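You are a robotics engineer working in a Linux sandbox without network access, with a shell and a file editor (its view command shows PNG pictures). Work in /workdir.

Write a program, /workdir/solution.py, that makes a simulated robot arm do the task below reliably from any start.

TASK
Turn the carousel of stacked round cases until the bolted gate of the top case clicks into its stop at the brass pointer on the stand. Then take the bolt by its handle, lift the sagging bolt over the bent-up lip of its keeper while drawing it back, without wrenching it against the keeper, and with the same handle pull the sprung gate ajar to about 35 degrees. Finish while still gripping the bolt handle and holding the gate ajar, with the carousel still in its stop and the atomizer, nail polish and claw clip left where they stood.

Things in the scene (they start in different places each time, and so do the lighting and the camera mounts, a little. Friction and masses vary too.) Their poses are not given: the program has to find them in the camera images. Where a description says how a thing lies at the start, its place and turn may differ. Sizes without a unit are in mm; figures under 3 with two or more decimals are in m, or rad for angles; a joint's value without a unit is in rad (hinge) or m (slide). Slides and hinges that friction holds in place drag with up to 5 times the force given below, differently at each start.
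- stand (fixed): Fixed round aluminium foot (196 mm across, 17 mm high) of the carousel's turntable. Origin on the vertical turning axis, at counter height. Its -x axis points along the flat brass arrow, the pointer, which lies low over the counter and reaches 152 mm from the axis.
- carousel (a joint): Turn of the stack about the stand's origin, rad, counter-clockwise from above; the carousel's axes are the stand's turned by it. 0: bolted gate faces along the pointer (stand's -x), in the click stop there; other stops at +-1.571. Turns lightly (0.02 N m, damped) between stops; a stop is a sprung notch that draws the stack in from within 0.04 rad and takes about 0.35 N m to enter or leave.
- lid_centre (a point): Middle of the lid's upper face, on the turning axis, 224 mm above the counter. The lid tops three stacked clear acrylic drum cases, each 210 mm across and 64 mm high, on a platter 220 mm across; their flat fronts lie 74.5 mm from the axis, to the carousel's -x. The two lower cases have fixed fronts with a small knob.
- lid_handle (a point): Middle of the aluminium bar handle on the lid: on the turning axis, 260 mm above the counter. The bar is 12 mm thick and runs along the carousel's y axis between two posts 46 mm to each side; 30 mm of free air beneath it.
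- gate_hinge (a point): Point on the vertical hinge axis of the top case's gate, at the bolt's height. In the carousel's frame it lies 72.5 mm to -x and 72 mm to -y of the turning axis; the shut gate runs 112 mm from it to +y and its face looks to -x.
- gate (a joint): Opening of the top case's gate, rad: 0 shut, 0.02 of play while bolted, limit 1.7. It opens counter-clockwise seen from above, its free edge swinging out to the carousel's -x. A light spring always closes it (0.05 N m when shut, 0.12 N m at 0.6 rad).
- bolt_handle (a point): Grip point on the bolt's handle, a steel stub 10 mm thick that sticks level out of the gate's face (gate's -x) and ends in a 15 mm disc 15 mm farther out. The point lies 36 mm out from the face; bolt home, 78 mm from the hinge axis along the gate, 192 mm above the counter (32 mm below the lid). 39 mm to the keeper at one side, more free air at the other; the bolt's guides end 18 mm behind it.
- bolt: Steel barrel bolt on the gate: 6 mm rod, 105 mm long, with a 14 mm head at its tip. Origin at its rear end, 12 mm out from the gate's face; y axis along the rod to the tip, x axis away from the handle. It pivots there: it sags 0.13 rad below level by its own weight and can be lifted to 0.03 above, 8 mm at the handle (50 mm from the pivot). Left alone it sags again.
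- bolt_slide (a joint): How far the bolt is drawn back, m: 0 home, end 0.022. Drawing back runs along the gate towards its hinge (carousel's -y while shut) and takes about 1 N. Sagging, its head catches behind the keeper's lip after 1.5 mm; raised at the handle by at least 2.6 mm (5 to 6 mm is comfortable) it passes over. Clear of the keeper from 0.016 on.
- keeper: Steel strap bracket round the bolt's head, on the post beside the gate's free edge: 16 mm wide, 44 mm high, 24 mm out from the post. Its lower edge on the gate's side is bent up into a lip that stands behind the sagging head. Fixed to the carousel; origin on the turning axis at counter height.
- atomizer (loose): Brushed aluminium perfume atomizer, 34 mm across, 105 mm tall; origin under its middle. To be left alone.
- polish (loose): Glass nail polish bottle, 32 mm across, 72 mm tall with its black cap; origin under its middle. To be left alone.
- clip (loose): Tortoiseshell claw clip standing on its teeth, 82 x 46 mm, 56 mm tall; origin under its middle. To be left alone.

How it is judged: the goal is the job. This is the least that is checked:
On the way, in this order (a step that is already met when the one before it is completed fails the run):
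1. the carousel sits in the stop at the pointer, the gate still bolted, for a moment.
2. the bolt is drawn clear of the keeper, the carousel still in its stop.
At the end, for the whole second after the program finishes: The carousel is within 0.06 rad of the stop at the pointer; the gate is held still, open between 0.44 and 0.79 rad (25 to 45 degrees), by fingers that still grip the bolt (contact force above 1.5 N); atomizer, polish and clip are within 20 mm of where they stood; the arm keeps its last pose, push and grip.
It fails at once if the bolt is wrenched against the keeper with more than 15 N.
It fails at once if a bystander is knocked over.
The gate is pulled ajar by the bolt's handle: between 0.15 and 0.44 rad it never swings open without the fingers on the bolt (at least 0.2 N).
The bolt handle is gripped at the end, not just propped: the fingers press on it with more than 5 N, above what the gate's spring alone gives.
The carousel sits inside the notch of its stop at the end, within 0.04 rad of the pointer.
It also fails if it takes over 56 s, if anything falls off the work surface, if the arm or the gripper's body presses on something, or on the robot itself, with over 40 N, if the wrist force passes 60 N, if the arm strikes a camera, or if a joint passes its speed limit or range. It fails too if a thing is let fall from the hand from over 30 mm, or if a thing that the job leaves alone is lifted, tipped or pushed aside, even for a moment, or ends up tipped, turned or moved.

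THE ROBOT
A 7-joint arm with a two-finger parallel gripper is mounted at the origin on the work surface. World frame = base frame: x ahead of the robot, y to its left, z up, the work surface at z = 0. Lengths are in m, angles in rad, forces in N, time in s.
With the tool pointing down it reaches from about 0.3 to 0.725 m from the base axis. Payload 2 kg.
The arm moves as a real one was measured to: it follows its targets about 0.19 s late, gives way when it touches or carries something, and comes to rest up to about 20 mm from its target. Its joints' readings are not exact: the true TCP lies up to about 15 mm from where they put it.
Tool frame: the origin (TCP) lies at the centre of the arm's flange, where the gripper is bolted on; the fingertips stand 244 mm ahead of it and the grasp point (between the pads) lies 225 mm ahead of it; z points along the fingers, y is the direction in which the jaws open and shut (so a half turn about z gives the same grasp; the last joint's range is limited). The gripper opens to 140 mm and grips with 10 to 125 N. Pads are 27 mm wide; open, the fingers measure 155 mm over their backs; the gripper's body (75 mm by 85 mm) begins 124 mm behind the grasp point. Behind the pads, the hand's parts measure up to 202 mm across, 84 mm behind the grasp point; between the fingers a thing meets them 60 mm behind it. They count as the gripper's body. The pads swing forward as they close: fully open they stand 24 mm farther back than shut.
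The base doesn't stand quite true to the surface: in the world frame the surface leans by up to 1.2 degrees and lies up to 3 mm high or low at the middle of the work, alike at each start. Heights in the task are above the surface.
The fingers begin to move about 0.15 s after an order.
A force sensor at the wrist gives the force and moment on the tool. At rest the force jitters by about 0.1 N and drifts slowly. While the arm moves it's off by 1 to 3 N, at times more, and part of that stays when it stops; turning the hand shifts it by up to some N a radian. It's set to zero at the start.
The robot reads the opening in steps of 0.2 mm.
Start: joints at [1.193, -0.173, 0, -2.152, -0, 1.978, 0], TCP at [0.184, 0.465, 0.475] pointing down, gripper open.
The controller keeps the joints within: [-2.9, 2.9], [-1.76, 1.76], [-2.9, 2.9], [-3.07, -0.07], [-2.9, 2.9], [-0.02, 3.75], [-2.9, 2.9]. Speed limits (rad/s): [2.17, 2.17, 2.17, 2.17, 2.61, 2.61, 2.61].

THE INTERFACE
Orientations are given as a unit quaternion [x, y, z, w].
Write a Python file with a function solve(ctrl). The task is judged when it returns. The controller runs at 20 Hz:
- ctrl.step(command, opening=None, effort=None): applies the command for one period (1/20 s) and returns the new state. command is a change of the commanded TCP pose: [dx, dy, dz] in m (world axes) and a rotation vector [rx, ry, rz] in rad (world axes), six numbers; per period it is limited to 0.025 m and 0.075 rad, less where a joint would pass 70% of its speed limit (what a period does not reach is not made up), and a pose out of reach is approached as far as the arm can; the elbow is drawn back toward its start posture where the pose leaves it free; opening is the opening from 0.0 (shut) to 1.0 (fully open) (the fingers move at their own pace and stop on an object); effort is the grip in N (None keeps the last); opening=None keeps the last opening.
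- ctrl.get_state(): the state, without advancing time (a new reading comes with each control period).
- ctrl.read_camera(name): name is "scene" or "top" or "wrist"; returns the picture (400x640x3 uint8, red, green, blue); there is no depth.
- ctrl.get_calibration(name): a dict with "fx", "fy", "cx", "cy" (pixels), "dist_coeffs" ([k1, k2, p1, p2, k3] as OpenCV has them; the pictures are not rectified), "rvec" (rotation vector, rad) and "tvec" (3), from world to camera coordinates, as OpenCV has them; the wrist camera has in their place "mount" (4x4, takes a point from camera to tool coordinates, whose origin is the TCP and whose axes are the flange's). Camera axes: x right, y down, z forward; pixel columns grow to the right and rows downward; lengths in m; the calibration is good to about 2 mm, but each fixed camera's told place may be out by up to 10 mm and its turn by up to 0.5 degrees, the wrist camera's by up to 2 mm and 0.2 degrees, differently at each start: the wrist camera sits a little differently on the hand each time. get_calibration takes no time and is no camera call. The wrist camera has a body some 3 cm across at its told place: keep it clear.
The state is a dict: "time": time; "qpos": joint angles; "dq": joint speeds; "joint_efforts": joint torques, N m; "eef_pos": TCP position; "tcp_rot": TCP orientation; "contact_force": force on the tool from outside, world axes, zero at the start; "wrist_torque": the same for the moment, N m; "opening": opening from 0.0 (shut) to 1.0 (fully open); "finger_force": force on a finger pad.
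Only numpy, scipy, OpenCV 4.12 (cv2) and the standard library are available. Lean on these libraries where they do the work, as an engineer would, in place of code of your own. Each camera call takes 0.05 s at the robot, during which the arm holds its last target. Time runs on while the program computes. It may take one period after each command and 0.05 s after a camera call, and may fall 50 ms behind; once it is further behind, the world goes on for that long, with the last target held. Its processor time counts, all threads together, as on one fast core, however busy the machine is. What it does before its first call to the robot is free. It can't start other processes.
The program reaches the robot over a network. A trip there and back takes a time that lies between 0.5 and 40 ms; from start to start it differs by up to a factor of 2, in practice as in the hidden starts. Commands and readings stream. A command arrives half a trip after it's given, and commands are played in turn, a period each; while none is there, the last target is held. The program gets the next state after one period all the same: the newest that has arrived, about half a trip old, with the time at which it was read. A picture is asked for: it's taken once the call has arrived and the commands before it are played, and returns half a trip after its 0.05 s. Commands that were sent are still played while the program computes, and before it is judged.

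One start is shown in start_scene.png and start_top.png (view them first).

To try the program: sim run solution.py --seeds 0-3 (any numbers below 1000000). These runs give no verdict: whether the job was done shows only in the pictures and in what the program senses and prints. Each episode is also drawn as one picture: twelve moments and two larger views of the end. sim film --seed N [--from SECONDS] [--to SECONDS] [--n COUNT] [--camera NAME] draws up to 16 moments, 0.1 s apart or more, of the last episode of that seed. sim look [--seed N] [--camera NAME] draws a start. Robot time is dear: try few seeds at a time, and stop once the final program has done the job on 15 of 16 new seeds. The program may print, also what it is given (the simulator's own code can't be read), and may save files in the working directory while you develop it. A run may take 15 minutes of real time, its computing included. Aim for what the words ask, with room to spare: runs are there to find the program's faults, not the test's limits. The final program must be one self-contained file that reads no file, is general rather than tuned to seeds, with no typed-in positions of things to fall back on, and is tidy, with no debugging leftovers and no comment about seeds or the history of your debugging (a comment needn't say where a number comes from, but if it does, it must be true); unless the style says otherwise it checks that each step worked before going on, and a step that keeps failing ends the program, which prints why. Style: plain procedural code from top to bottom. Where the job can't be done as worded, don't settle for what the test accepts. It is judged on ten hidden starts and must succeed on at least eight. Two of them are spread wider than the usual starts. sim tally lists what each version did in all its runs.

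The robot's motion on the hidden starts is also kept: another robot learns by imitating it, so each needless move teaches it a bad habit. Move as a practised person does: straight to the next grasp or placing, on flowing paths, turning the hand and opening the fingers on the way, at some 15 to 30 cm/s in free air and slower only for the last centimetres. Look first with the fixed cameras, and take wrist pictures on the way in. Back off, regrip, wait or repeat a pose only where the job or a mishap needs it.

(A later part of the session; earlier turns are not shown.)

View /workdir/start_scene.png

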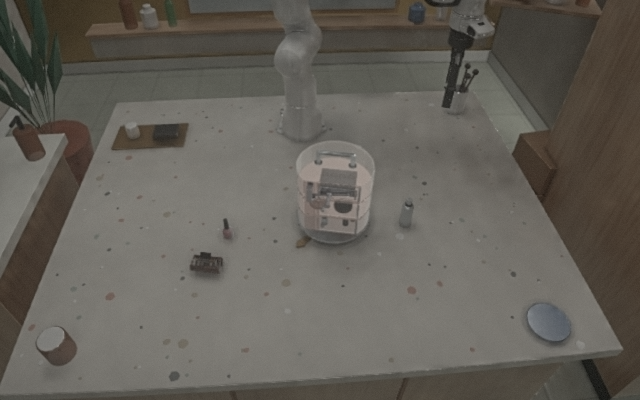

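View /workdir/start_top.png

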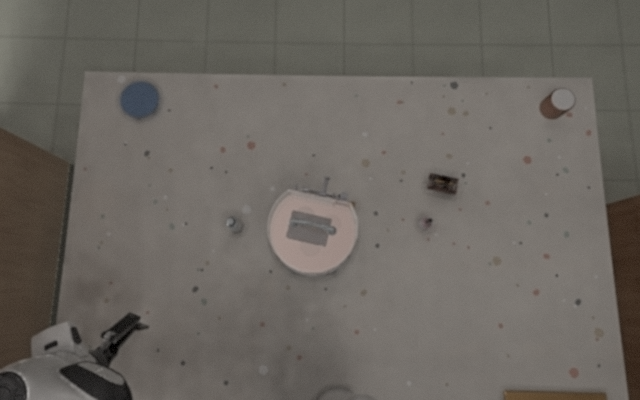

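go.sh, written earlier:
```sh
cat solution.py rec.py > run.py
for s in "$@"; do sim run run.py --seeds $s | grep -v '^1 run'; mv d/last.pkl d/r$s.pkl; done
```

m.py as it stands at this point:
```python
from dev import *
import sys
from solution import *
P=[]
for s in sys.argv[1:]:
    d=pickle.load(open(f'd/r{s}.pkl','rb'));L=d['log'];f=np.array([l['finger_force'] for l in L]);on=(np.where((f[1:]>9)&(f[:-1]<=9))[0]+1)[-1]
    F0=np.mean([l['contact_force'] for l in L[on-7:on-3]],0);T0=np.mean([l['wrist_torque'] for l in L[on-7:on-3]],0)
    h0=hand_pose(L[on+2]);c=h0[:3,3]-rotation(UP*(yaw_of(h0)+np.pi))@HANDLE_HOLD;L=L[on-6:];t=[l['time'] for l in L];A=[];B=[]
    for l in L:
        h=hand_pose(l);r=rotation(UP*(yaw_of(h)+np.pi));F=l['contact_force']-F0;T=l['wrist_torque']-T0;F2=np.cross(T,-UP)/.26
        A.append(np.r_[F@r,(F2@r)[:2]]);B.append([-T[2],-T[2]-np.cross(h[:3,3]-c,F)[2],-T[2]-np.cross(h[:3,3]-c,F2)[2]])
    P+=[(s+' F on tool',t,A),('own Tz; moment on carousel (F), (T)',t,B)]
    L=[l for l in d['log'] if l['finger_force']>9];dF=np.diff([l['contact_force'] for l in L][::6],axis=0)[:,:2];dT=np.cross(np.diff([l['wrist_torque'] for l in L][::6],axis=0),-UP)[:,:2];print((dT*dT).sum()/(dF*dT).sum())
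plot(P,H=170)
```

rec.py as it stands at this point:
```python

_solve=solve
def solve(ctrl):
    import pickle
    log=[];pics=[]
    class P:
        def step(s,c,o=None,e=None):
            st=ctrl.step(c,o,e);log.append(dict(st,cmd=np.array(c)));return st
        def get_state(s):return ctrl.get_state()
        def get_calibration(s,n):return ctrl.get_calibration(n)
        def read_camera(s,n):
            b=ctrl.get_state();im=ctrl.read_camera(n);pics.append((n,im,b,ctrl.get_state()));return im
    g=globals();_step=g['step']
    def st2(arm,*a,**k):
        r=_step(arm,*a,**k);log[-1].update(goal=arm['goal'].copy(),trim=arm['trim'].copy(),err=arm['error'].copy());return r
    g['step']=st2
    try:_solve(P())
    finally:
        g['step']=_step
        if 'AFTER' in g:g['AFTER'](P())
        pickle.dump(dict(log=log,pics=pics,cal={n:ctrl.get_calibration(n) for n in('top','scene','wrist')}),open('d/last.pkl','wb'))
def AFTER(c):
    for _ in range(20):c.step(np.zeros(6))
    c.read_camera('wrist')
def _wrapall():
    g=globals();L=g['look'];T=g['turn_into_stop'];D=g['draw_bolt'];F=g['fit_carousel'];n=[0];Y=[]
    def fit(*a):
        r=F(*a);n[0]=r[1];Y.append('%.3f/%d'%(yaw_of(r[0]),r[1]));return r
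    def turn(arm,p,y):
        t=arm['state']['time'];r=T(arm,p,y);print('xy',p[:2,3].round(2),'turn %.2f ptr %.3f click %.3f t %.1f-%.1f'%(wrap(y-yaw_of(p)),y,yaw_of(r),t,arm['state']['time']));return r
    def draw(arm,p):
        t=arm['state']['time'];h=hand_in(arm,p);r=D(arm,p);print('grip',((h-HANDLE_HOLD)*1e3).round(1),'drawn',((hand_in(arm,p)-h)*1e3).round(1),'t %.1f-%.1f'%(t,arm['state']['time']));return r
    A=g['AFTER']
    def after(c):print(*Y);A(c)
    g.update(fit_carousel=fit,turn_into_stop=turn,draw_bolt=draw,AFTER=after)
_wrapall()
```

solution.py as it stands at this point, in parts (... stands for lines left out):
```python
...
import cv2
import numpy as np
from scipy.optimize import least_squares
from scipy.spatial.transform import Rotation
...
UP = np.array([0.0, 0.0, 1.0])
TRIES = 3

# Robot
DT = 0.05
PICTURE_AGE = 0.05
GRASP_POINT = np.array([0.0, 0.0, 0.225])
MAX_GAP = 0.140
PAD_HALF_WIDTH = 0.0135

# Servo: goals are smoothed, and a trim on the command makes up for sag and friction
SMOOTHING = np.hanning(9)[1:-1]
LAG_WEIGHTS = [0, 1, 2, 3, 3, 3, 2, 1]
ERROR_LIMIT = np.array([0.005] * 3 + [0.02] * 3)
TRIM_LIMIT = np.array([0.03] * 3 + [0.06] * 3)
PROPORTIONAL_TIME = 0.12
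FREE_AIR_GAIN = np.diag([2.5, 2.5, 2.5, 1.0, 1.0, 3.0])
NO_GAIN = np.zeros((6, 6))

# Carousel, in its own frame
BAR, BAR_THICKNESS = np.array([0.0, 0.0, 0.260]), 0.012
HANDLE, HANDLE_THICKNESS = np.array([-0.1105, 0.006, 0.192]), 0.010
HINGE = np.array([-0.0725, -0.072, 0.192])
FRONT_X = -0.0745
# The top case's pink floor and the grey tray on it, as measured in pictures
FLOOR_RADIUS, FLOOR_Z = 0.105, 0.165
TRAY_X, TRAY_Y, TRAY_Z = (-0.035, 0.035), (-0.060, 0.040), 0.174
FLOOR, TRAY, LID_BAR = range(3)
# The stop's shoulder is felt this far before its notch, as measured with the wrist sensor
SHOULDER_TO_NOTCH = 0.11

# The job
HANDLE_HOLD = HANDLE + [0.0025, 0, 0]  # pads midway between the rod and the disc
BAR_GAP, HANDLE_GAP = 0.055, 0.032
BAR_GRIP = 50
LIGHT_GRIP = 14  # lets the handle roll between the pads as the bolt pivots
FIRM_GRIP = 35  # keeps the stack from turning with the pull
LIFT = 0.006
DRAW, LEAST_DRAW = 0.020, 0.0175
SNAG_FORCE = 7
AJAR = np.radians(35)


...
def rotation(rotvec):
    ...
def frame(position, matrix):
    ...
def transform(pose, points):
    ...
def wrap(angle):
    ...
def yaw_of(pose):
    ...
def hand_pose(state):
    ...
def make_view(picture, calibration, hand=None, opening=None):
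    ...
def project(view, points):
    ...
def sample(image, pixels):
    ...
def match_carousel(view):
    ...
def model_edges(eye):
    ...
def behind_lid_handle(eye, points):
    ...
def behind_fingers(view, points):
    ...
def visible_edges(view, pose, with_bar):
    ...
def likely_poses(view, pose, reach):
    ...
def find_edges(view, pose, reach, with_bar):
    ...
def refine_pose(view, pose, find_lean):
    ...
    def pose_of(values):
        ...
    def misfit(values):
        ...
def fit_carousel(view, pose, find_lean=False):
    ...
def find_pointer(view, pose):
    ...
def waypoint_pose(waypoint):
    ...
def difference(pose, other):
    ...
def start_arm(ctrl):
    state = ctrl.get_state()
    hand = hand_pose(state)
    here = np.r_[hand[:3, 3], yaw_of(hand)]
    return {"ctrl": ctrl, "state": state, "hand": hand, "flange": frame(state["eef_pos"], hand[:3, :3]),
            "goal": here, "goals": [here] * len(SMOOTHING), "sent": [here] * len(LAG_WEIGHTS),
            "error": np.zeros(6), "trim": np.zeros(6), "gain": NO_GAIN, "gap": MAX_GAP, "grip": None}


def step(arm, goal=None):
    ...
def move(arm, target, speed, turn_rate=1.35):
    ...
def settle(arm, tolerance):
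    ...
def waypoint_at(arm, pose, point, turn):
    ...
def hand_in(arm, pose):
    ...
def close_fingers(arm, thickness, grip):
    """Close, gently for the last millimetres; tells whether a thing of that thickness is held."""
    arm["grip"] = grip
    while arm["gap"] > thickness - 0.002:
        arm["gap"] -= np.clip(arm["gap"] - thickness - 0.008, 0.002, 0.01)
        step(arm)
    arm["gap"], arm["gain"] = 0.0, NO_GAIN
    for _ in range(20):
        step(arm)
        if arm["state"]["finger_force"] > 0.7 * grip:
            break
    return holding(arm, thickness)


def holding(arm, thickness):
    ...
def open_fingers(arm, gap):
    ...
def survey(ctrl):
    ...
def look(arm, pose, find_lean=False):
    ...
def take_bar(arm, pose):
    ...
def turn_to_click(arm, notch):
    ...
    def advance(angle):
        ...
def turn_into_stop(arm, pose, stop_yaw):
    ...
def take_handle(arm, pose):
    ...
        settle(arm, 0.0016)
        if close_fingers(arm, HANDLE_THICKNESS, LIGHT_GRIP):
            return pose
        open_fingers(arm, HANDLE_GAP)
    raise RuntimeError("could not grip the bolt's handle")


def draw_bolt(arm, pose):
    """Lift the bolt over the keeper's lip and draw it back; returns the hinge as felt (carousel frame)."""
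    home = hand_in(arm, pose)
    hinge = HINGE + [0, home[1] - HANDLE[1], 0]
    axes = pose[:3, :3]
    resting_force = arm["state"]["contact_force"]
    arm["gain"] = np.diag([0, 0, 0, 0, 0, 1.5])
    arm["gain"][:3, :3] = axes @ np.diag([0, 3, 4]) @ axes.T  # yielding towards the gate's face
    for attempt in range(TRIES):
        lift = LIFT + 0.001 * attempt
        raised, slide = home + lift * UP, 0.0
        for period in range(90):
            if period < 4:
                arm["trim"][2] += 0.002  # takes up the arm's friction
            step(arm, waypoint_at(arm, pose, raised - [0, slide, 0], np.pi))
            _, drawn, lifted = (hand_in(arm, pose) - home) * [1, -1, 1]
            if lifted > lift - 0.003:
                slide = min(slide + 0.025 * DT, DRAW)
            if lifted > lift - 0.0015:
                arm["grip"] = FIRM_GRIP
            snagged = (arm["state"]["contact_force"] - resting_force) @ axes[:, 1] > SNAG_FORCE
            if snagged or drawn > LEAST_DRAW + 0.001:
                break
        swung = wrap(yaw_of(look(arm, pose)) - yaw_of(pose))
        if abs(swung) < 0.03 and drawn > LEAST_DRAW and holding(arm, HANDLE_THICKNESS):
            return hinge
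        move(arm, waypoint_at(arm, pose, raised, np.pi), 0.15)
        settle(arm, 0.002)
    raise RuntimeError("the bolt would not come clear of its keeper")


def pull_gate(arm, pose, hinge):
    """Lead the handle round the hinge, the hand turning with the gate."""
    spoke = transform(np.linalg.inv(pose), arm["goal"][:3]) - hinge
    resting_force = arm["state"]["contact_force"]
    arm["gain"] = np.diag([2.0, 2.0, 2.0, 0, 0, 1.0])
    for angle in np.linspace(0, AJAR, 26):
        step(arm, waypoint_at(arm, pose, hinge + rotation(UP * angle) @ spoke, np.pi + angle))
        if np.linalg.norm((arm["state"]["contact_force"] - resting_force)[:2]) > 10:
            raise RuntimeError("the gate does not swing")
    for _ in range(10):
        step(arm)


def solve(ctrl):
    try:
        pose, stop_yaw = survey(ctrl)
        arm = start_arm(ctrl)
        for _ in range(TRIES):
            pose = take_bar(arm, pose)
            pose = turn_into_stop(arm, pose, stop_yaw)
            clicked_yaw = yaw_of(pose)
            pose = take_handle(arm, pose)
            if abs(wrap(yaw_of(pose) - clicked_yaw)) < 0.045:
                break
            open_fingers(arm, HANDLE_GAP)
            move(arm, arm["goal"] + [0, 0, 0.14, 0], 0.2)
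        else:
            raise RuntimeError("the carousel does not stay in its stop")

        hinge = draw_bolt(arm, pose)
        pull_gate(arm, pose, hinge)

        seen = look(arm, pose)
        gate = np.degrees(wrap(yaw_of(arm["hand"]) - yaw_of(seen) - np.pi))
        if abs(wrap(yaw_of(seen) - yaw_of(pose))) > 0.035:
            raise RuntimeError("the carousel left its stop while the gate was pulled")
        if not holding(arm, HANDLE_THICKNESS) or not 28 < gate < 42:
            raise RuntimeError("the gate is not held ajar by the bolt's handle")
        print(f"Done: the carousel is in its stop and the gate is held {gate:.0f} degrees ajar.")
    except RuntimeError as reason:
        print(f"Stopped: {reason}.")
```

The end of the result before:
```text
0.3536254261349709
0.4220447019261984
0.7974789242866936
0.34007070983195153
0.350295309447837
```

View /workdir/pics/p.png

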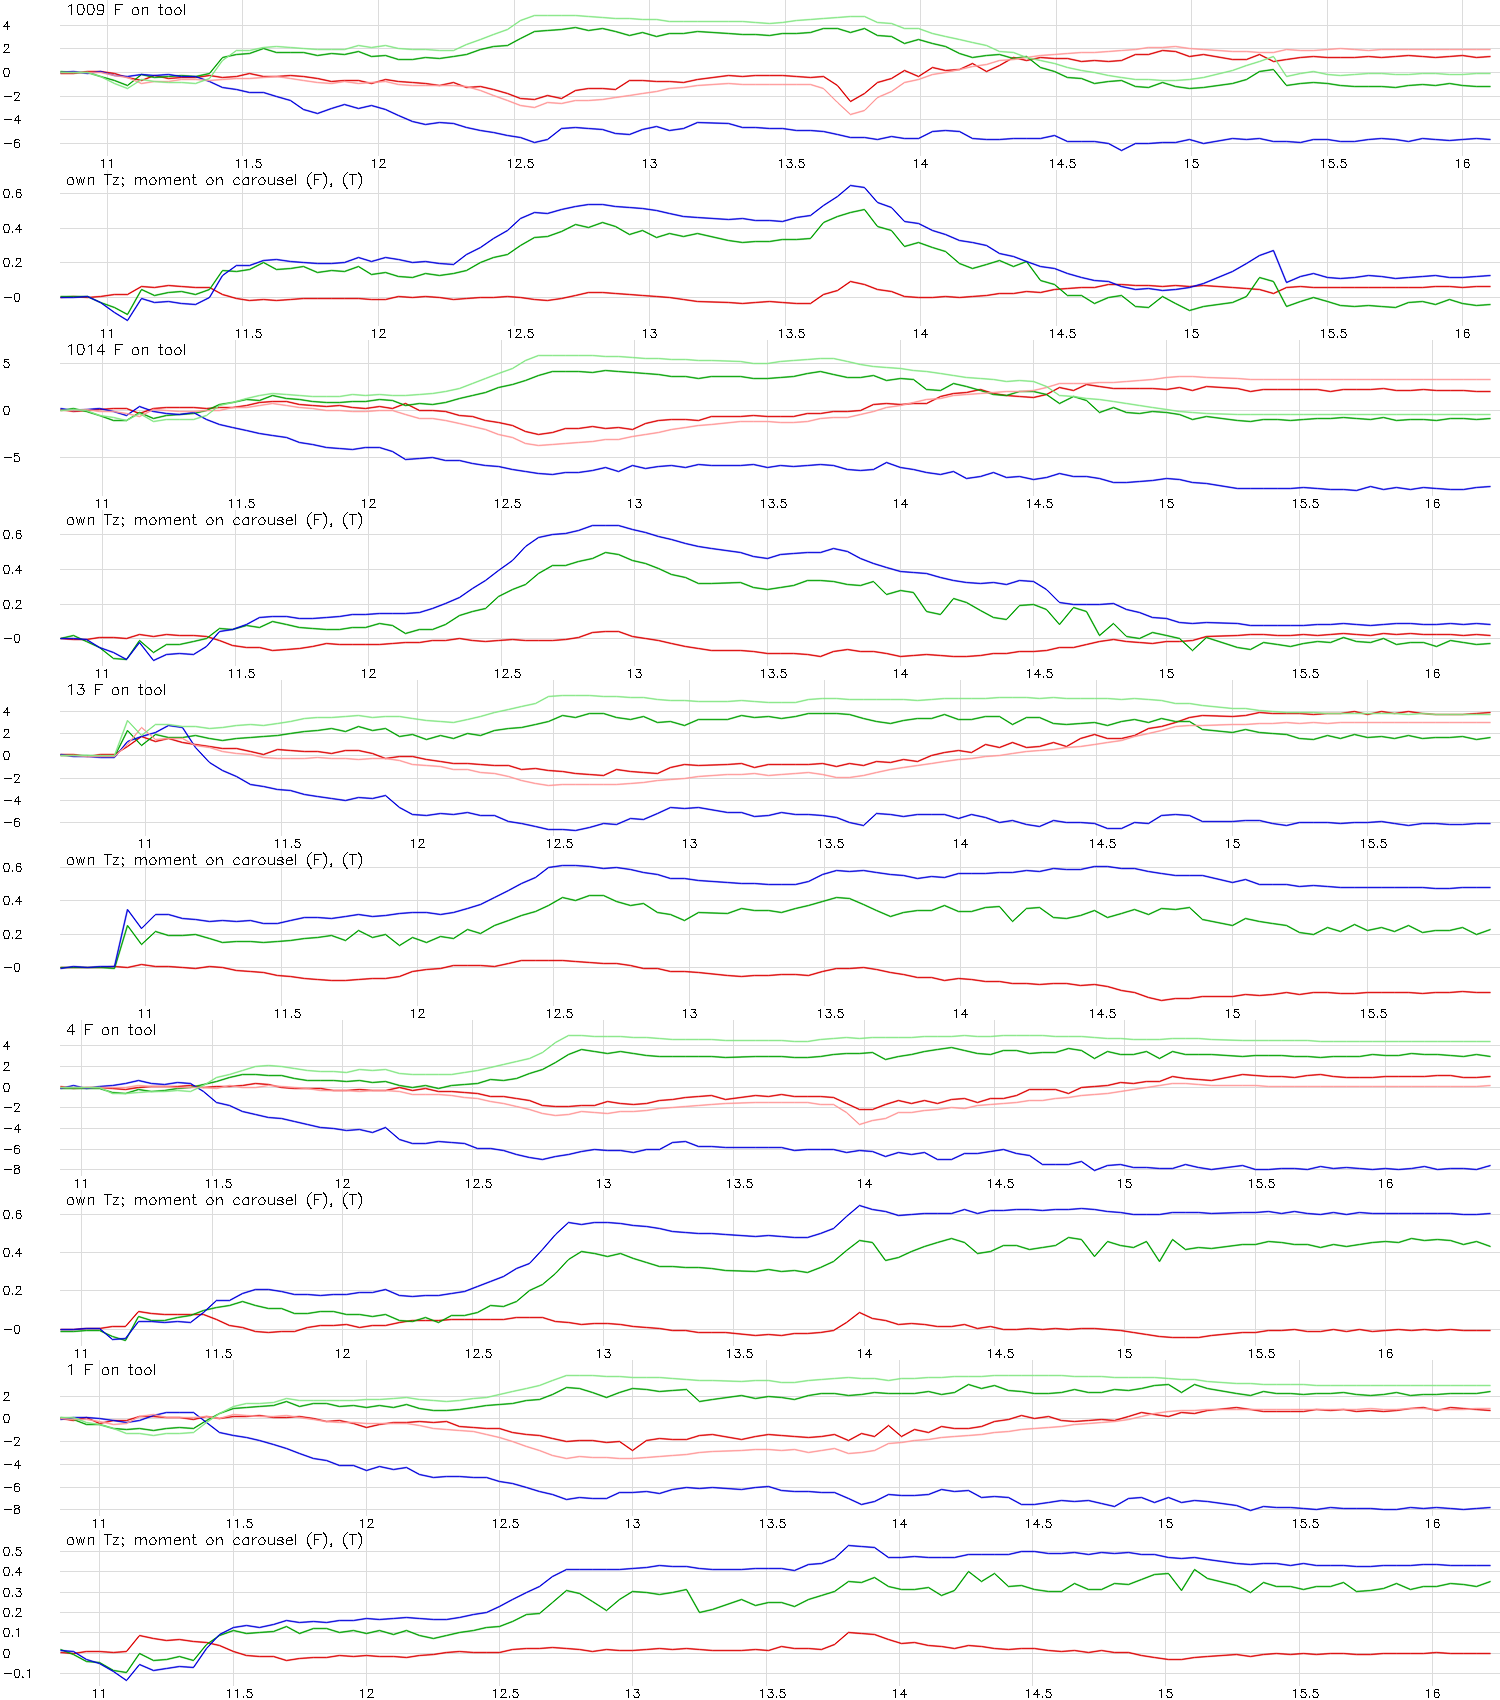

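```bash
cd /workdir; python3 - <<'E'
s=open('solution.py').read()
def rp(a,b):
    global s
    assert a in s,a
    s=s.replace(a,b)
rp('''"gap": MAX_GAP, "grip": None}''','''"gap": MAX_GAP, "grip": None,
            "unloaded": state}''')
rp('''0.002, 0.01)
        step(arm)
''','''0.002, 0.01)
        step(arm)
        if arm["state"]["opening"] * MAX_GAP > thickness + 0.012:
            arm["unloaded"] = arm["state"]
''')
rp("def draw_bolt",'''def load_on_bolt(arm):
    """The hand's pull along the bolt (N) and its twist about the vertical (N m).

    The wrist's moments are steadier than its forces, so the pull is taken from the balance of
    moments about the bolt's pivot.
    """
    force, moment = [(arm["state"][key] - arm["unloaded"][key]) @ arm["hand"][:3, :3]
                     for key in ("contact_force", "wrist_torque")]
    return -(moment[0] + PIVOT_TO_HANDLE * force[2]) / GRASP_POINT[2], moment[2]


def draw_bolt''')
rp("FRONT_X = -0.0745\n","FRONT_X = -0.0745\nPIVOT_TO_HANDLE = 0.050\n")
rp('''    """Lift the bolt over the keeper's lip and draw it back; returns the hinge as felt (carousel frame)."""''','''    """Lift the bolt over the keeper's lip and draw it back; returns the hinge as felt (carousel frame).

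    The bolt's drag alone could turn the stack out of its stop, so the hand twists against it.
    """''')
rp('''    resting_force = arm["state"]["contact_force"]
    arm["gain"] = np.diag([0, 0, 0, 0, 0, 1.5])
''','''    slack = arm["trim"].copy()
    arm["gain"] = np.zeros((6, 6))
''')
rp('''            if lifted > lift - 0.003:
                slide = min(slide + 0.025 * DT, DRAW)
''','''            pull, twist = load_on_bolt(arm)
            arm["trim"][5] -= 0.2 * DT * (twist - HANDLE[0] * pull)
            if lifted > lift - 0.003:
                slide = min(slide + 0.025 * DT, DRAW)
                if 0.003 < slide < 0.009:
                    arm["trim"][5] -= 0.003  # has the twist ready as the drag sets in
''')
rp('''            snagged = (arm["state"]["contact_force"] - resting_force) @ axes[:, 1] > SNAG_FORCE
            if snagged or''','''            if pull > SNAG_FORCE or''')
rp('''        move(arm, waypoint_at(arm, pose, raised, np.pi), 0.15)
''','''        arm["trim"] = slack.copy()
        move(arm, waypoint_at(arm, pose, raised, np.pi), 0.15)
''')
i=s.index("def pull_gate");j=s.index("def solve")
s=s[:i]+'''def pull_gate(arm, pose, hinge, slack):
    """Lead the handle round the hinge, turning with the gate and giving way along the bolt.

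    `slack` is the trim at which the hand put no load on the handle.
    """
    spoke = hand_in(arm, pose) - hinge
    easing = (slack - arm["trim"]) / 5
    for period, angle in enumerate(np.r_[np.linspace(0, AJAR, 26), np.full(10, AJAR)]):
        axes = pose[:3, :3] @ rotation(UP * angle)
        arm["gain"] = np.diag([0, 0, 0, 0, 0, 1.0])
        arm["gain"][:3, :3] = axes @ np.diag([2, 0, 0]) @ axes.T
        if period < 5:
            arm["trim"] += easing
        else:
            arm["trim"][:3] += 0.005 * DT * load_on_bolt(arm)[0] * axes[:, 1]
        step(arm, waypoint_at(arm, pose, hinge + rotation(UP * angle) @ spoke, np.pi + angle))
        if np.linalg.norm((arm["state"]["contact_force"] - arm["unloaded"]["contact_force"])[:2]) > 11:
            raise RuntimeError("the gate does not swing")


'''+s[j:]
rp('''    slack = arm["trim"].copy()
    arm["gain"] = np.z''','''    arm["gain"] = np.z''')
rp("def draw_bolt(arm, pose)","def draw_bolt(arm, pose, slack)")
rp('''        hinge = draw_bolt(arm, pose)
        pull_gate(arm, pose, hinge)''','''        slack = arm["trim"].copy()  # at this trim the hand puts no load on the handle
        hinge = draw_bolt(arm, pose, slack)
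        pull_gate(arm, pose, hinge, slack)''')
rp('''giving way along the bolt.

    `slack` is the trim at which the hand put no load on the handle.
    """''','''giving way along the bolt."""''')
rp('''        arm["trim"] = slack.copy()
        move(arm, waypoint_at(arm, pose, raised, np.pi), 0.15)
''','''        for trim in np.linspace(arm["trim"], slack, 5):
            arm["trim"] = trim
            step(arm, waypoint_at(arm, pose, raised, np.pi))
''')
rp("# keeps the stack from turning with the pull","# carries the hand's twist into the gate")
open('solution.py','w').write(s)
s=open('m.py').read()
s=s.replace("F2=np.cross(T,-UP)/.26","F2=np.cross(T,-UP)/.225+r[:,1]*F[2]*.05/.225;F2+=r[:,0]*((F-F2)@r[:,0])")
open('m.py','w').write(s)
E
sed -i 's/def draw(arm,p):/def draw(arm,p,k):/;s/r=D(arm,p)/r=D(arm,p,k)/' rec.py; sh go.sh 1009 && sh go.sh 1014 13; python3 m.py 1009 1014 13
```

View /workdir/pics/p.png

```text
seed 1009: ran (17.46 s, 0.07 s of it while the program computed)
  peaks (forces smoothed over 0.04 s; joint_speed as a share of its limit): {'wrist_N': 8.25, 'joint_speed': 0.45}
  printed:
    xy [0.47 0.05] turn -1.07 ptr 2.019 click 2.004 t 4.1-7.2
    grip [ 0.  -2.2  0.2] drawn [  0.4 -18.6   6.1] t 11.1-13.2
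    Done: the carousel is in its stop and the gate is held 35 degrees ajar.
    3.124/65 3.099/59 3.090/71 3.091/70 2.006/51 2.011/38 2.011/34 2.007/28
seed 1009 drawn, picture: /workdir/pics/film_54_1009.png
seed 1014: ran (17.57 s, 0.08 s of it while the program computed)
  peaks (forces smoothed over 0.04 s; joint_speed as a share of its limit): {'wrist_N': 7.53, 'joint_speed': 0.46}
  printed:
    xy [ 0.48 -0.01] turn -0.89 ptr 2.070 click 2.076 t 4.4-7.2
    grip [ 0.5 -2.5 -0. ] drawn [  0.3 -18.8   6.1] t 11.1-13.3
    Done: the carousel is in its stop and the gate is held 35 degrees ajar.
    2.993/64 2.956/55 2.963/66 2.955/66 2.080/53 2.087/35 2.090/35 2.083/25
seed 1014 drawn, picture: /workdir/pics/film_55_1014.png
seed 13: ran (16.78 s, 0.09 s of it while the program computed)
  peaks (forces smoothed over 0.04 s; joint_speed as a share of its limit): {'wrist_N': 7.57, 'joint_speed': 0.46}
  printed:
    xy [0.59 0.15] turn -0.61 ptr 2.392 click 2.399 t 4.2-6.6
    grip [ 0.7 -0.3 -0.1] drawn [  1.1 -19.4   6.1] t 10.6-12.5
    Done: the carousel is in its stop and the gate is held 34 degrees ajar.
    3.012/55 2.998/55 2.999/72 2.998/64 2.398/51 2.402/38 2.398/37 2.400/29
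seed 13 drawn, picture: /workdir/pics/film_56_13.png
0.3515694732145257
0.3645057880860328
0.4909994829420177
```

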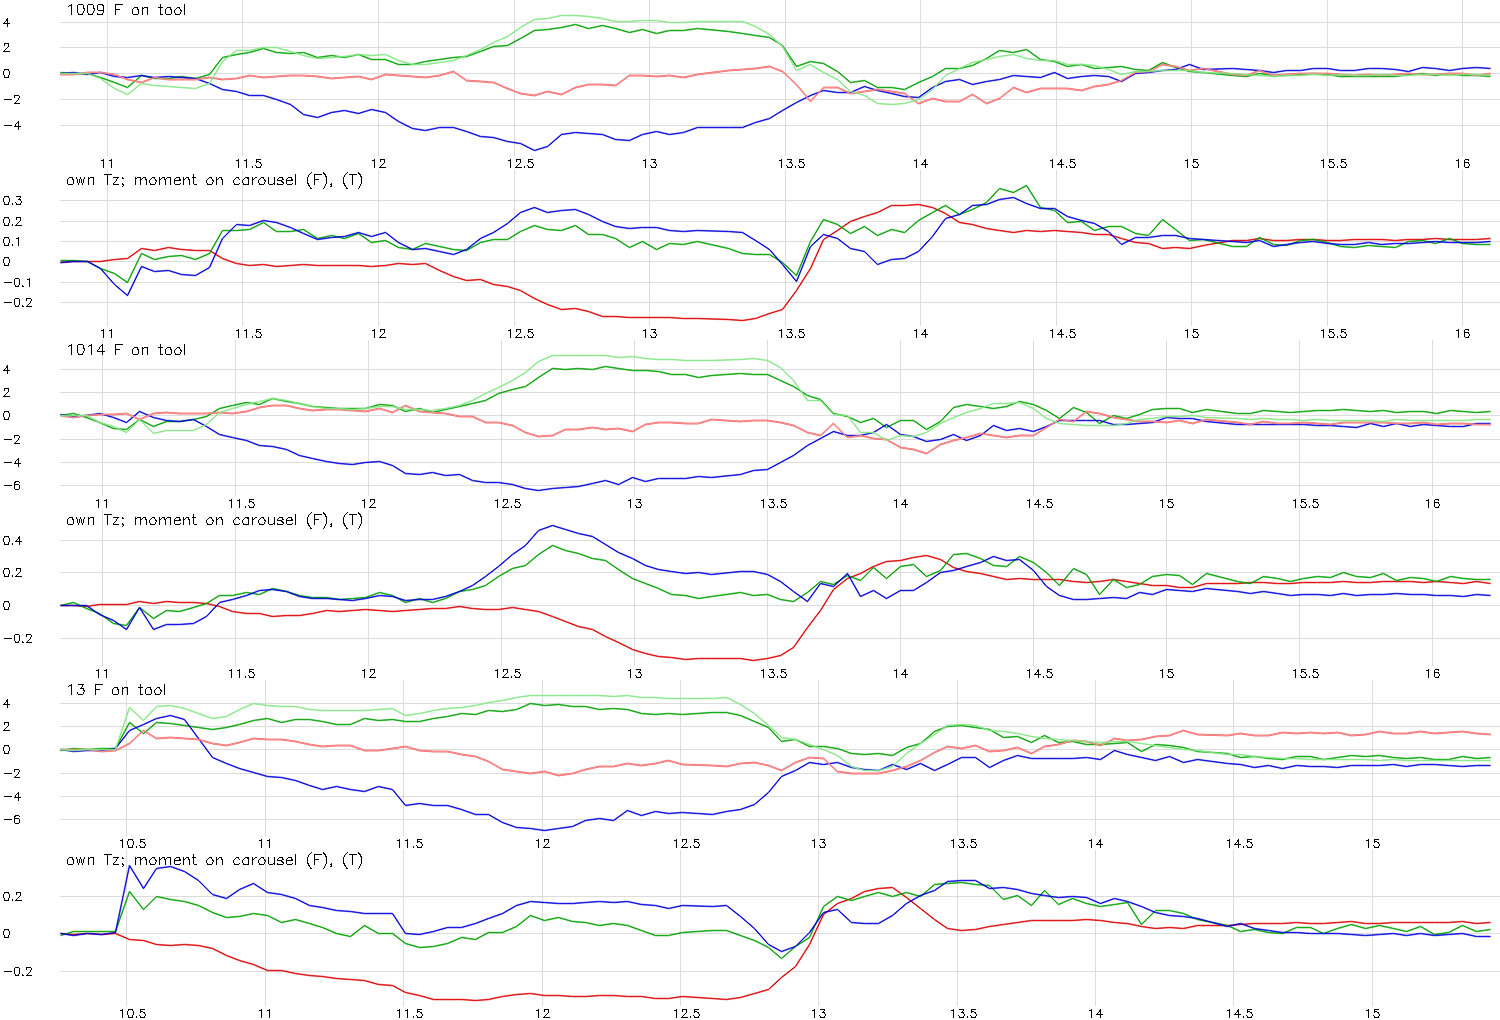

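```bash
cd /workdir; python3 - <<'E'
s=open('solution.py').read()
def rp(a,b):
    global s
    assert a in s,a
    s=s.replace(a,b)
rp("/ GRASP_POINT[2], moment","/ MOMENT_ARM, moment")
rp("PAD_HALF_WIDTH = 0.0135\n","PAD_HALF_WIDTH = 0.0135\nMOMENT_ARM = 0.29  # wrist moment read per newton of side force on the pads\n")
rp('''if 0.003 < slide < 0.009:
                    arm["trim"][5] -= 0.003''','''if slide < 0.007:
                    arm["trim"][5] -= 0.005''')
rp('''    easing = (slack - arm["trim"]) / 5
''','''    easing = (slack - arm["trim"]) * [1, 1, 1, 1, 1, 0.6] / 5
''')
rp("AJAR, 26)","AJAR, 32)");rp("0.005 * DT * load","0.004 * DT * load")
rp("np.diag([0, 0, 0, 0, 0, 1.0])","np.diag([0, 0, 0, 0, 0, 0.5])")
open('solution.py','w').write(s)
E
sed -i 's/\.225/.29/g' m.py; sh go.sh 1014 1009 5 15; python3 m.py 1014 1009 5 15
```

View /workdir/pics/p.png

```text
seed 1014: ran (17.87 s, 0.08 s of it while the program computed)
  peaks (forces smoothed over 0.04 s; joint_speed as a share of its limit): {'wrist_N': 7.54, 'joint_speed': 0.46}
  printed:
    xy [ 0.48 -0.01] turn -0.89 ptr 2.070 click 2.076 t 4.4-7.2
    grip [ 0.5 -2.5 -0. ] drawn [  0.3 -18.8   6.1] t 11.1-13.3
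    Done: the carousel is in its stop and the gate is held 33 degrees ajar.
    2.993/64 2.956/55 2.963/66 2.955/66 2.080/53 2.087/35 2.091/34 2.083/25
seed 1014 drawn, picture: /workdir/pics/film_57_1014.png
seed 1009: ran (17.76 s, 0.07 s of it while the program computed)
  peaks (forces smoothed over 0.04 s; joint_speed as a share of its limit): {'wrist_N': 8.25, 'joint_speed': 0.45}
  printed:
    xy [0.47 0.05] turn -1.07 ptr 2.019 click 2.004 t 4.1-7.2
    grip [ 0.  -2.2  0.2] drawn [  0.3 -18.7   6.1] t 11.1-13.2
    Done: the carousel is in its stop and the gate is held 33 degrees ajar.
    3.124/65 3.099/59 3.090/71 3.091/70 2.006/51 2.011/38 2.009/35 2.009/30
seed 1009 drawn, picture: /workdir/pics/film_58_1009.png
seed 5: ran (17.5 s, 0.07 s of it while the program computed)
  peaks (forces smoothed over 0.04 s; joint_speed as a share of its limit): {'wrist_N': 6.66, 'joint_speed': 0.46}
  printed:
    xy [ 0.62 -0.04] turn -0.60 ptr 1.707 click 1.726 t 4.8-7.0
    grip [ 1.  -0.7 -0.3] drawn [  0.8 -19.    6.3] t 11.0-12.9
    Done: the carousel is in its stop and the gate is held 33 degrees ajar.
    2.313/53 2.307/53 2.313/64 2.312/61 1.724/52 1.727/39 1.726/36 1.726/30
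seed 5 drawn, picture: /workdir/pics/film_59_5.png
seed 15: ran (17.97 s, 0.08 s of it while the program computed)
  peaks (forces smoothed over 0.04 s; joint_speed as a share of its limit): {'wrist_N': 10.02, 'joint_speed': 0.45}
  printed:
    xy [0.53 0.11] turn -0.95 ptr 1.586 click 1.619 t 4.2-7.0
    grip [ 0.3 -2.   0.3] drawn [  0.4 -19.6   6.2] t 11.3-13.4
    Done: the carousel is in its stop and the gate is held 33 degrees ajar.
    2.556/56 2.514/60 2.535/52 2.536/55 1.617/46 1.618/30 1.614/26 1.630/27
seed 15 drawn, picture: /workdir/pics/film_60_15.png
0.36605123157225794
0.34191678078174714
0.35739576426615044
0.30420748673841763
```

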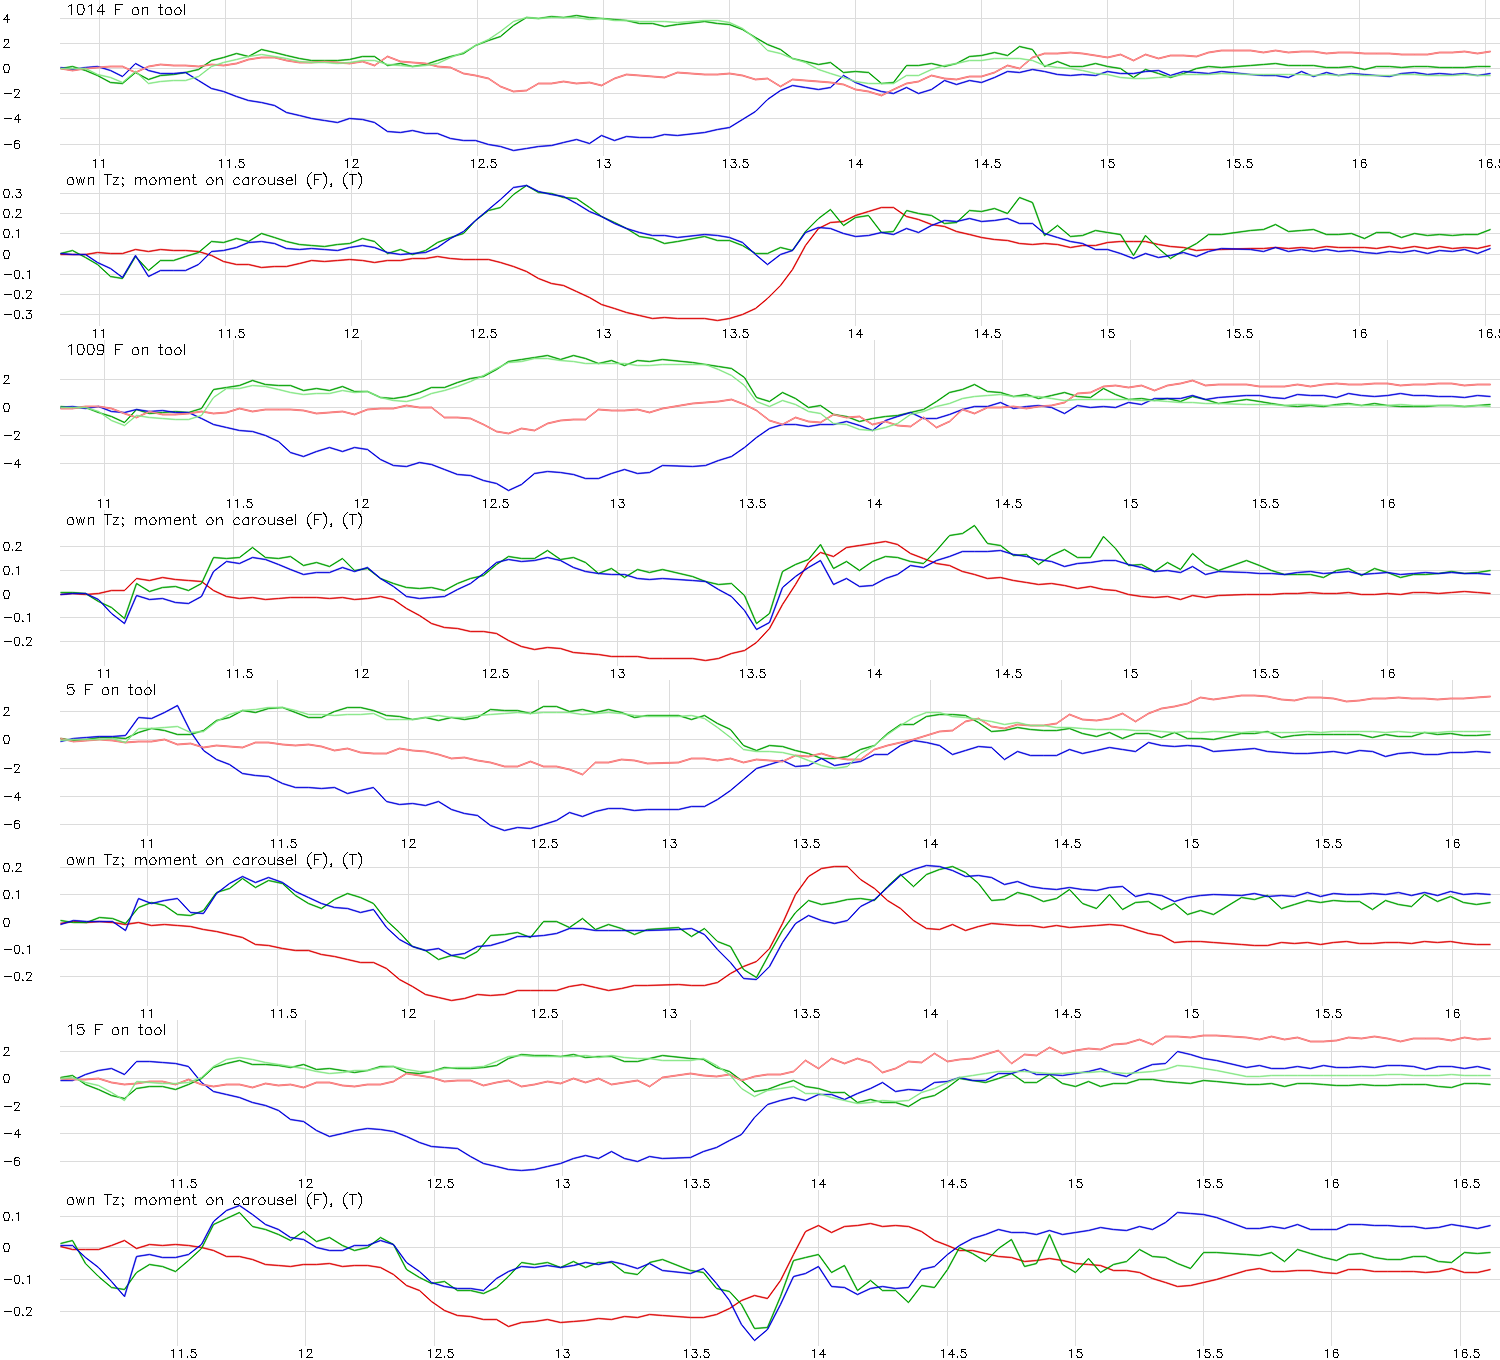

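```bash
cd /workdir; python3 - <<'E'
s=open('solution.py').read()
def rp(a,b):
    global s
    assert a in s,a
    s=s.replace(a,b)
rp('''(slack - arm["trim"]) * [1, 1, 1, 1, 1, 0.6] / 5''','''0.8 * (slack - arm["trim"]) / 5  # lets go of the lift, pull and twist of the draw''')
rp('''        if abs(wrap(yaw_of(seen) - yaw_of(pose))) > 0.035:''','''        swung = abs(wrap(yaw_of(seen) - yaw_of(pose)))
        if swung > 0.03:''')
rp('''the carousel is in its stop and the gate''','''the carousel is within {swung:.3f} rad of its stop and the gate''')
open('solution.py','w').write(s)
E
awk 'length>120' solution.py; sim run solution.py --seeds 2000-2007 | grep -v -e drawn -e printed
```

```text
seed 2000: ran (16.75 s, 0.06 s of it while the program computed)
  peaks (forces smoothed over 0.04 s; joint_speed as a share of its limit): {'wrist_N': 7.0, 'joint_speed': 0.46}
    Done: the carousel is within 0.001 rad of its stop and the gate is held 33 degrees ajar.
seed 2001: ran (16.66 s, 0.08 s of it while the program computed)
  peaks (forces smoothed over 0.04 s; joint_speed as a share of its limit): {'wrist_N': 7.9, 'joint_speed': 0.48}
    Done: the carousel is within 0.005 rad of its stop and the gate is held 34 degrees ajar.
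seed 2002: ran (16.3 s, 0.08 s of it while the program computed)
  peaks (forces smoothed over 0.04 s; joint_speed as a share of its limit): {'wrist_N': 6.9, 'joint_speed': 0.45}
    Done: the carousel is within 0.010 rad of its stop and the gate is held 34 degrees ajar.
seed 2003: ran (17.33 s, 0.07 s of it while the program computed)
  peaks (forces smoothed over 0.04 s; joint_speed as a share of its limit): {'wrist_N': 8.03, 'joint_speed': 0.48}
    Done: the carousel is within 0.001 rad of its stop and the gate is held 33 degrees ajar.
seed 2004: ran (16.86 s, 0.07 s of it while the program computed)
  peaks (forces smoothed over 0.04 s; joint_speed as a share of its limit): {'wrist_N': 7.66, 'joint_speed': 0.46}
    Done: the carousel is within 0.006 rad of its stop and the gate is held 33 degrees ajar.
seed 2005: ran (16.15 s, 0.07 s of it while the program computed)
  peaks (forces smoothed over 0.04 s; joint_speed as a share of its limit): {'wrist_N': 7.05, 'joint_speed': 0.46}
    Done: the carousel is within 0.003 rad of its stop and the gate is held 33 degrees ajar.
seed 2006: ran (16.32 s, 0.06 s of it while the program computed)
  peaks (forces smoothed over 0.04 s; joint_speed as a share of its limit): {'wrist_N': 6.59, 'joint_speed': 0.44}
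    Done: the carousel is within 0.007 rad of its stop and the gate is held 35 degrees ajar.
seed 2007: ran (16.25 s, 0.07 s of it while the program computed)
  peaks (forces smoothed over 0.04 s; joint_speed as a share of its limit): {'wrist_N': 6.62, 'joint_speed': 0.46}
    Done: the carousel is within 0.000 rad of its stop and the gate is held 33 degrees ajar.
8 run
```

```bash
cd /workdir; sim run solution.py --seeds 2008-2015 | grep -v -e drawn -e printed; python3 -c "
import cv2,glob,numpy as np
I=[cv2.imread(glob.glob(f'pics/film_*_{s}.png')[0])[675:1025,70:520] for s in range(2000,2016)]
cv2.imwrite('pics/z.png',np.vstack([np.hstack(I[i:i+4]) for i in range(0,16,4)]))"; sim tally | tail -2
```

View /workdir/pics/z.png

```text
seed 2008: ran (15.94 s, 0.07 s of it while the program computed)
  peaks (forces smoothed over 0.04 s; joint_speed as a share of its limit): {'wrist_N': 7.05, 'joint_speed': 0.45}
    Done: the carousel is within 0.001 rad of its stop and the gate is held 35 degrees ajar.
seed 2009: ran (15.84 s, 0.07 s of it while the program computed)
  peaks (forces smoothed over 0.04 s; joint_speed as a share of its limit): {'wrist_N': 6.91, 'joint_speed': 0.45}
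    Done: the carousel is within 0.005 rad of its stop and the gate is held 35 degrees ajar.
seed 2010: ran (16.84 s, 0.07 s of it while the program computed)
  peaks (forces smoothed over 0.04 s; joint_speed as a share of its limit): {'wrist_N': 7.01, 'joint_speed': 0.45}
    Done: the carousel is within 0.001 rad of its stop and the gate is held 33 degrees ajar.
seed 2011: ran (16.9 s, 0.07 s of it while the program computed)
  peaks (forces smoothed over 0.04 s; joint_speed as a share of its limit): {'wrist_N': 6.55, 'joint_speed': 0.44}
    Done: the carousel is within 0.003 rad of its stop and the gate is held 33 degrees ajar.
seed 2012: ran (16.86 s, 0.07 s of it while the program computed)
  peaks (forces smoothed over 0.04 s; joint_speed as a share of its limit): {'wrist_N': 7.34, 'joint_speed': 0.46}
    Done: the carousel is within 0.003 rad of its stop and the gate is held 33 degrees ajar.
seed 2013: ran (17.01 s, 0.07 s of it while the program computed)
  peaks (forces smoothed over 0.04 s; joint_speed as a share of its limit): {'wrist_N': 7.7, 'joint_speed': 0.46}
    Done: the carousel is within 0.001 rad of its stop and the gate is held 33 degrees ajar.
seed 2014: ran (16.52 s, 0.06 s of it while the program computed)
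  peaks (forces smoothed over 0.04 s; joint_speed as a share of its limit): {'wrist_N': 8.26, 'joint_speed': 0.46}
    Done: the carousel is within 0.002 rad of its stop and the gate is held 33 degrees ajar.
seed 2015: ran (16.3 s, 0.07 s of it while the program computed)
  peaks (forces smoothed over 0.04 s; joint_speed as a share of its limit): {'wrist_N': 7.87, 'joint_speed': 0.47}
    Done: the carousel is within 0.001 rad of its stop and the gate is held 33 degrees ajar.
8 run
version 13, run.py: 4 runs, on seeds 5,15,1009,1014; peak wrist force 10 N, highest fall 0 mm, largest shift of a thing to be left alone 0 mm
version 14, solution.py as it stands: 16 runs, on seeds 2000-2015; peak wrist force 8 N, highest fall 0 mm, largest shift of a thing to be left alone 0 mm
```

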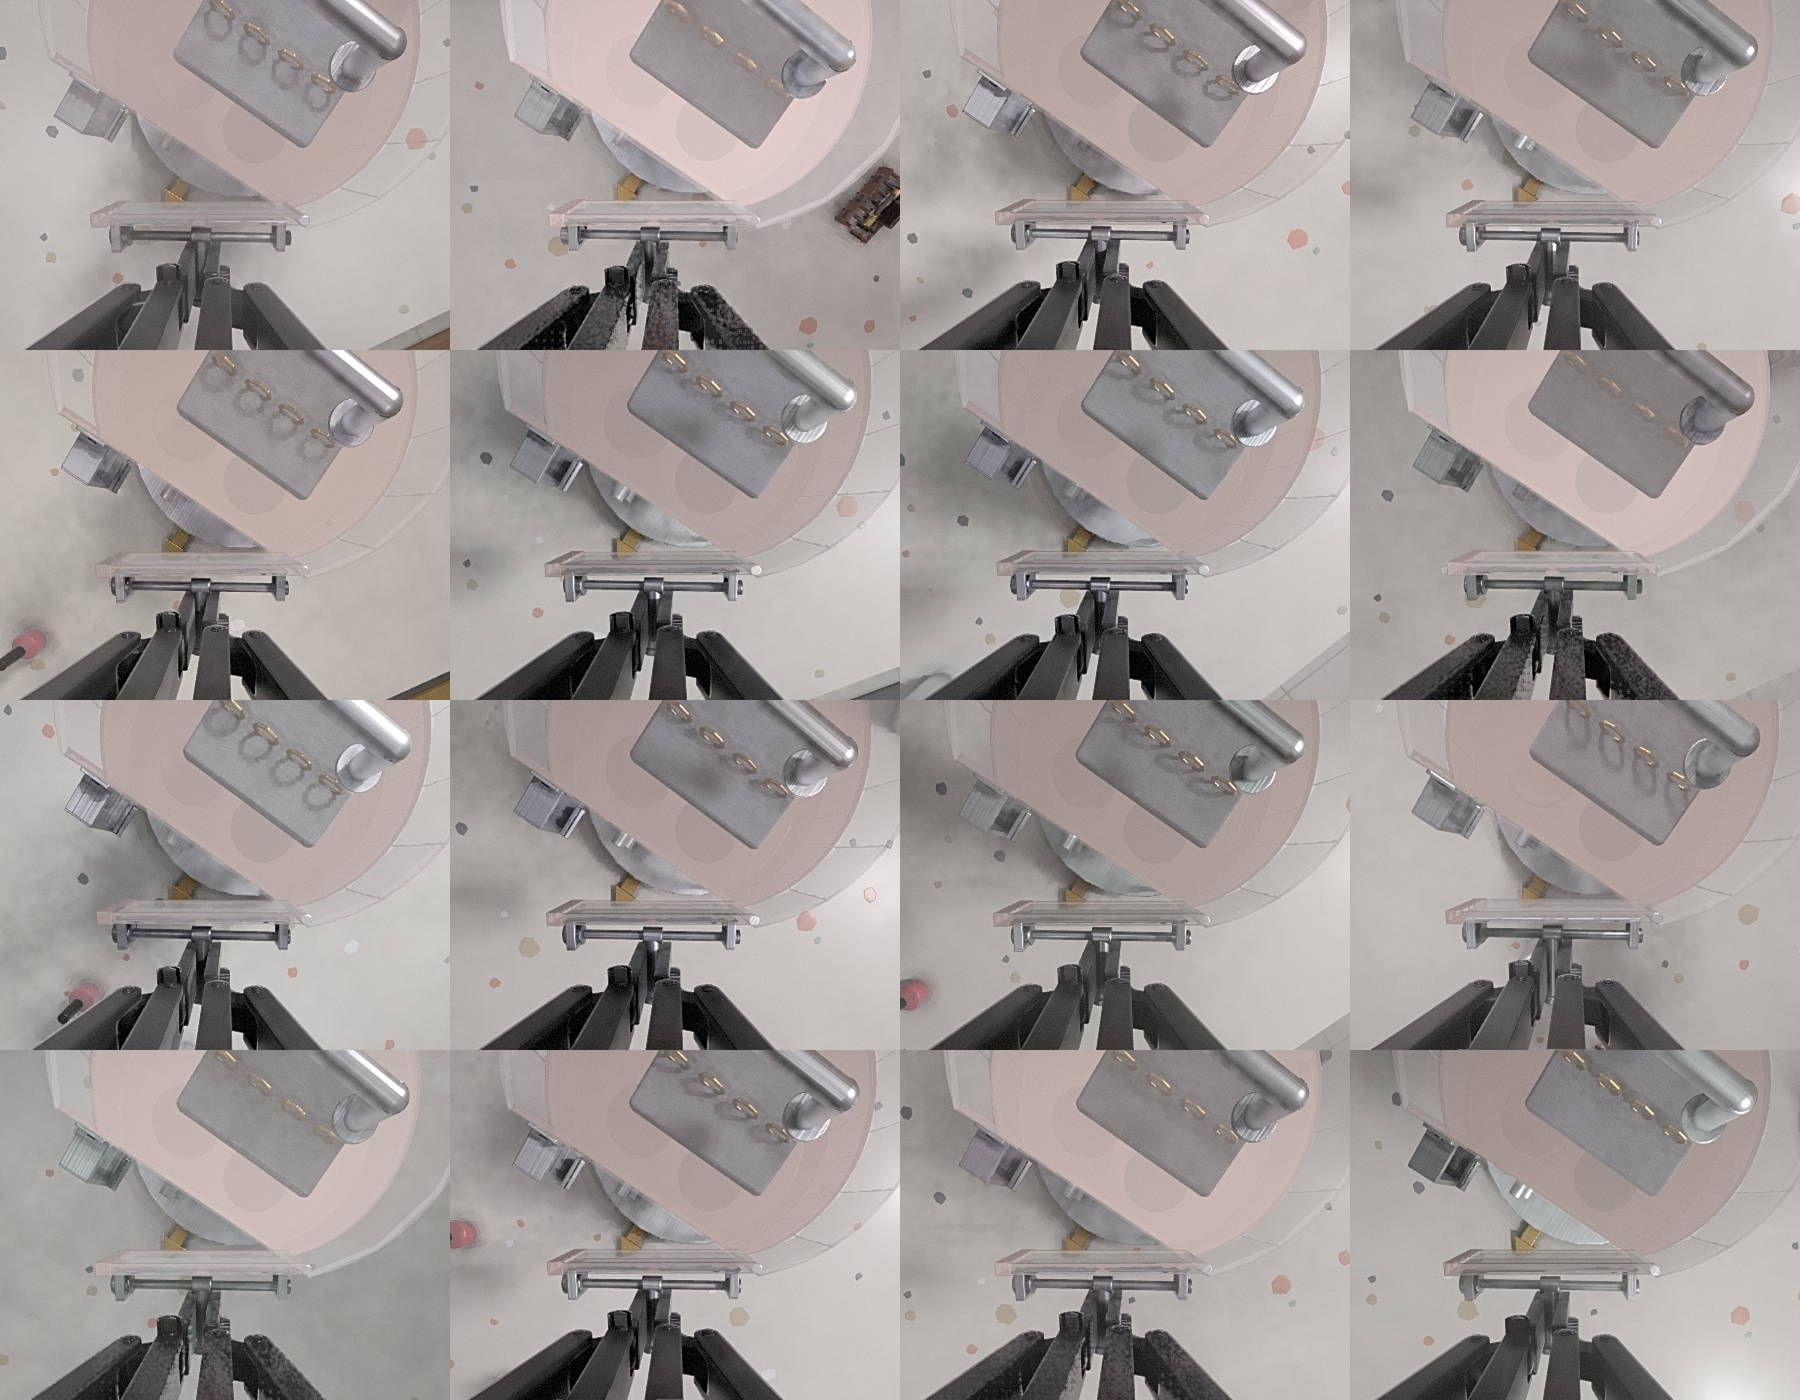

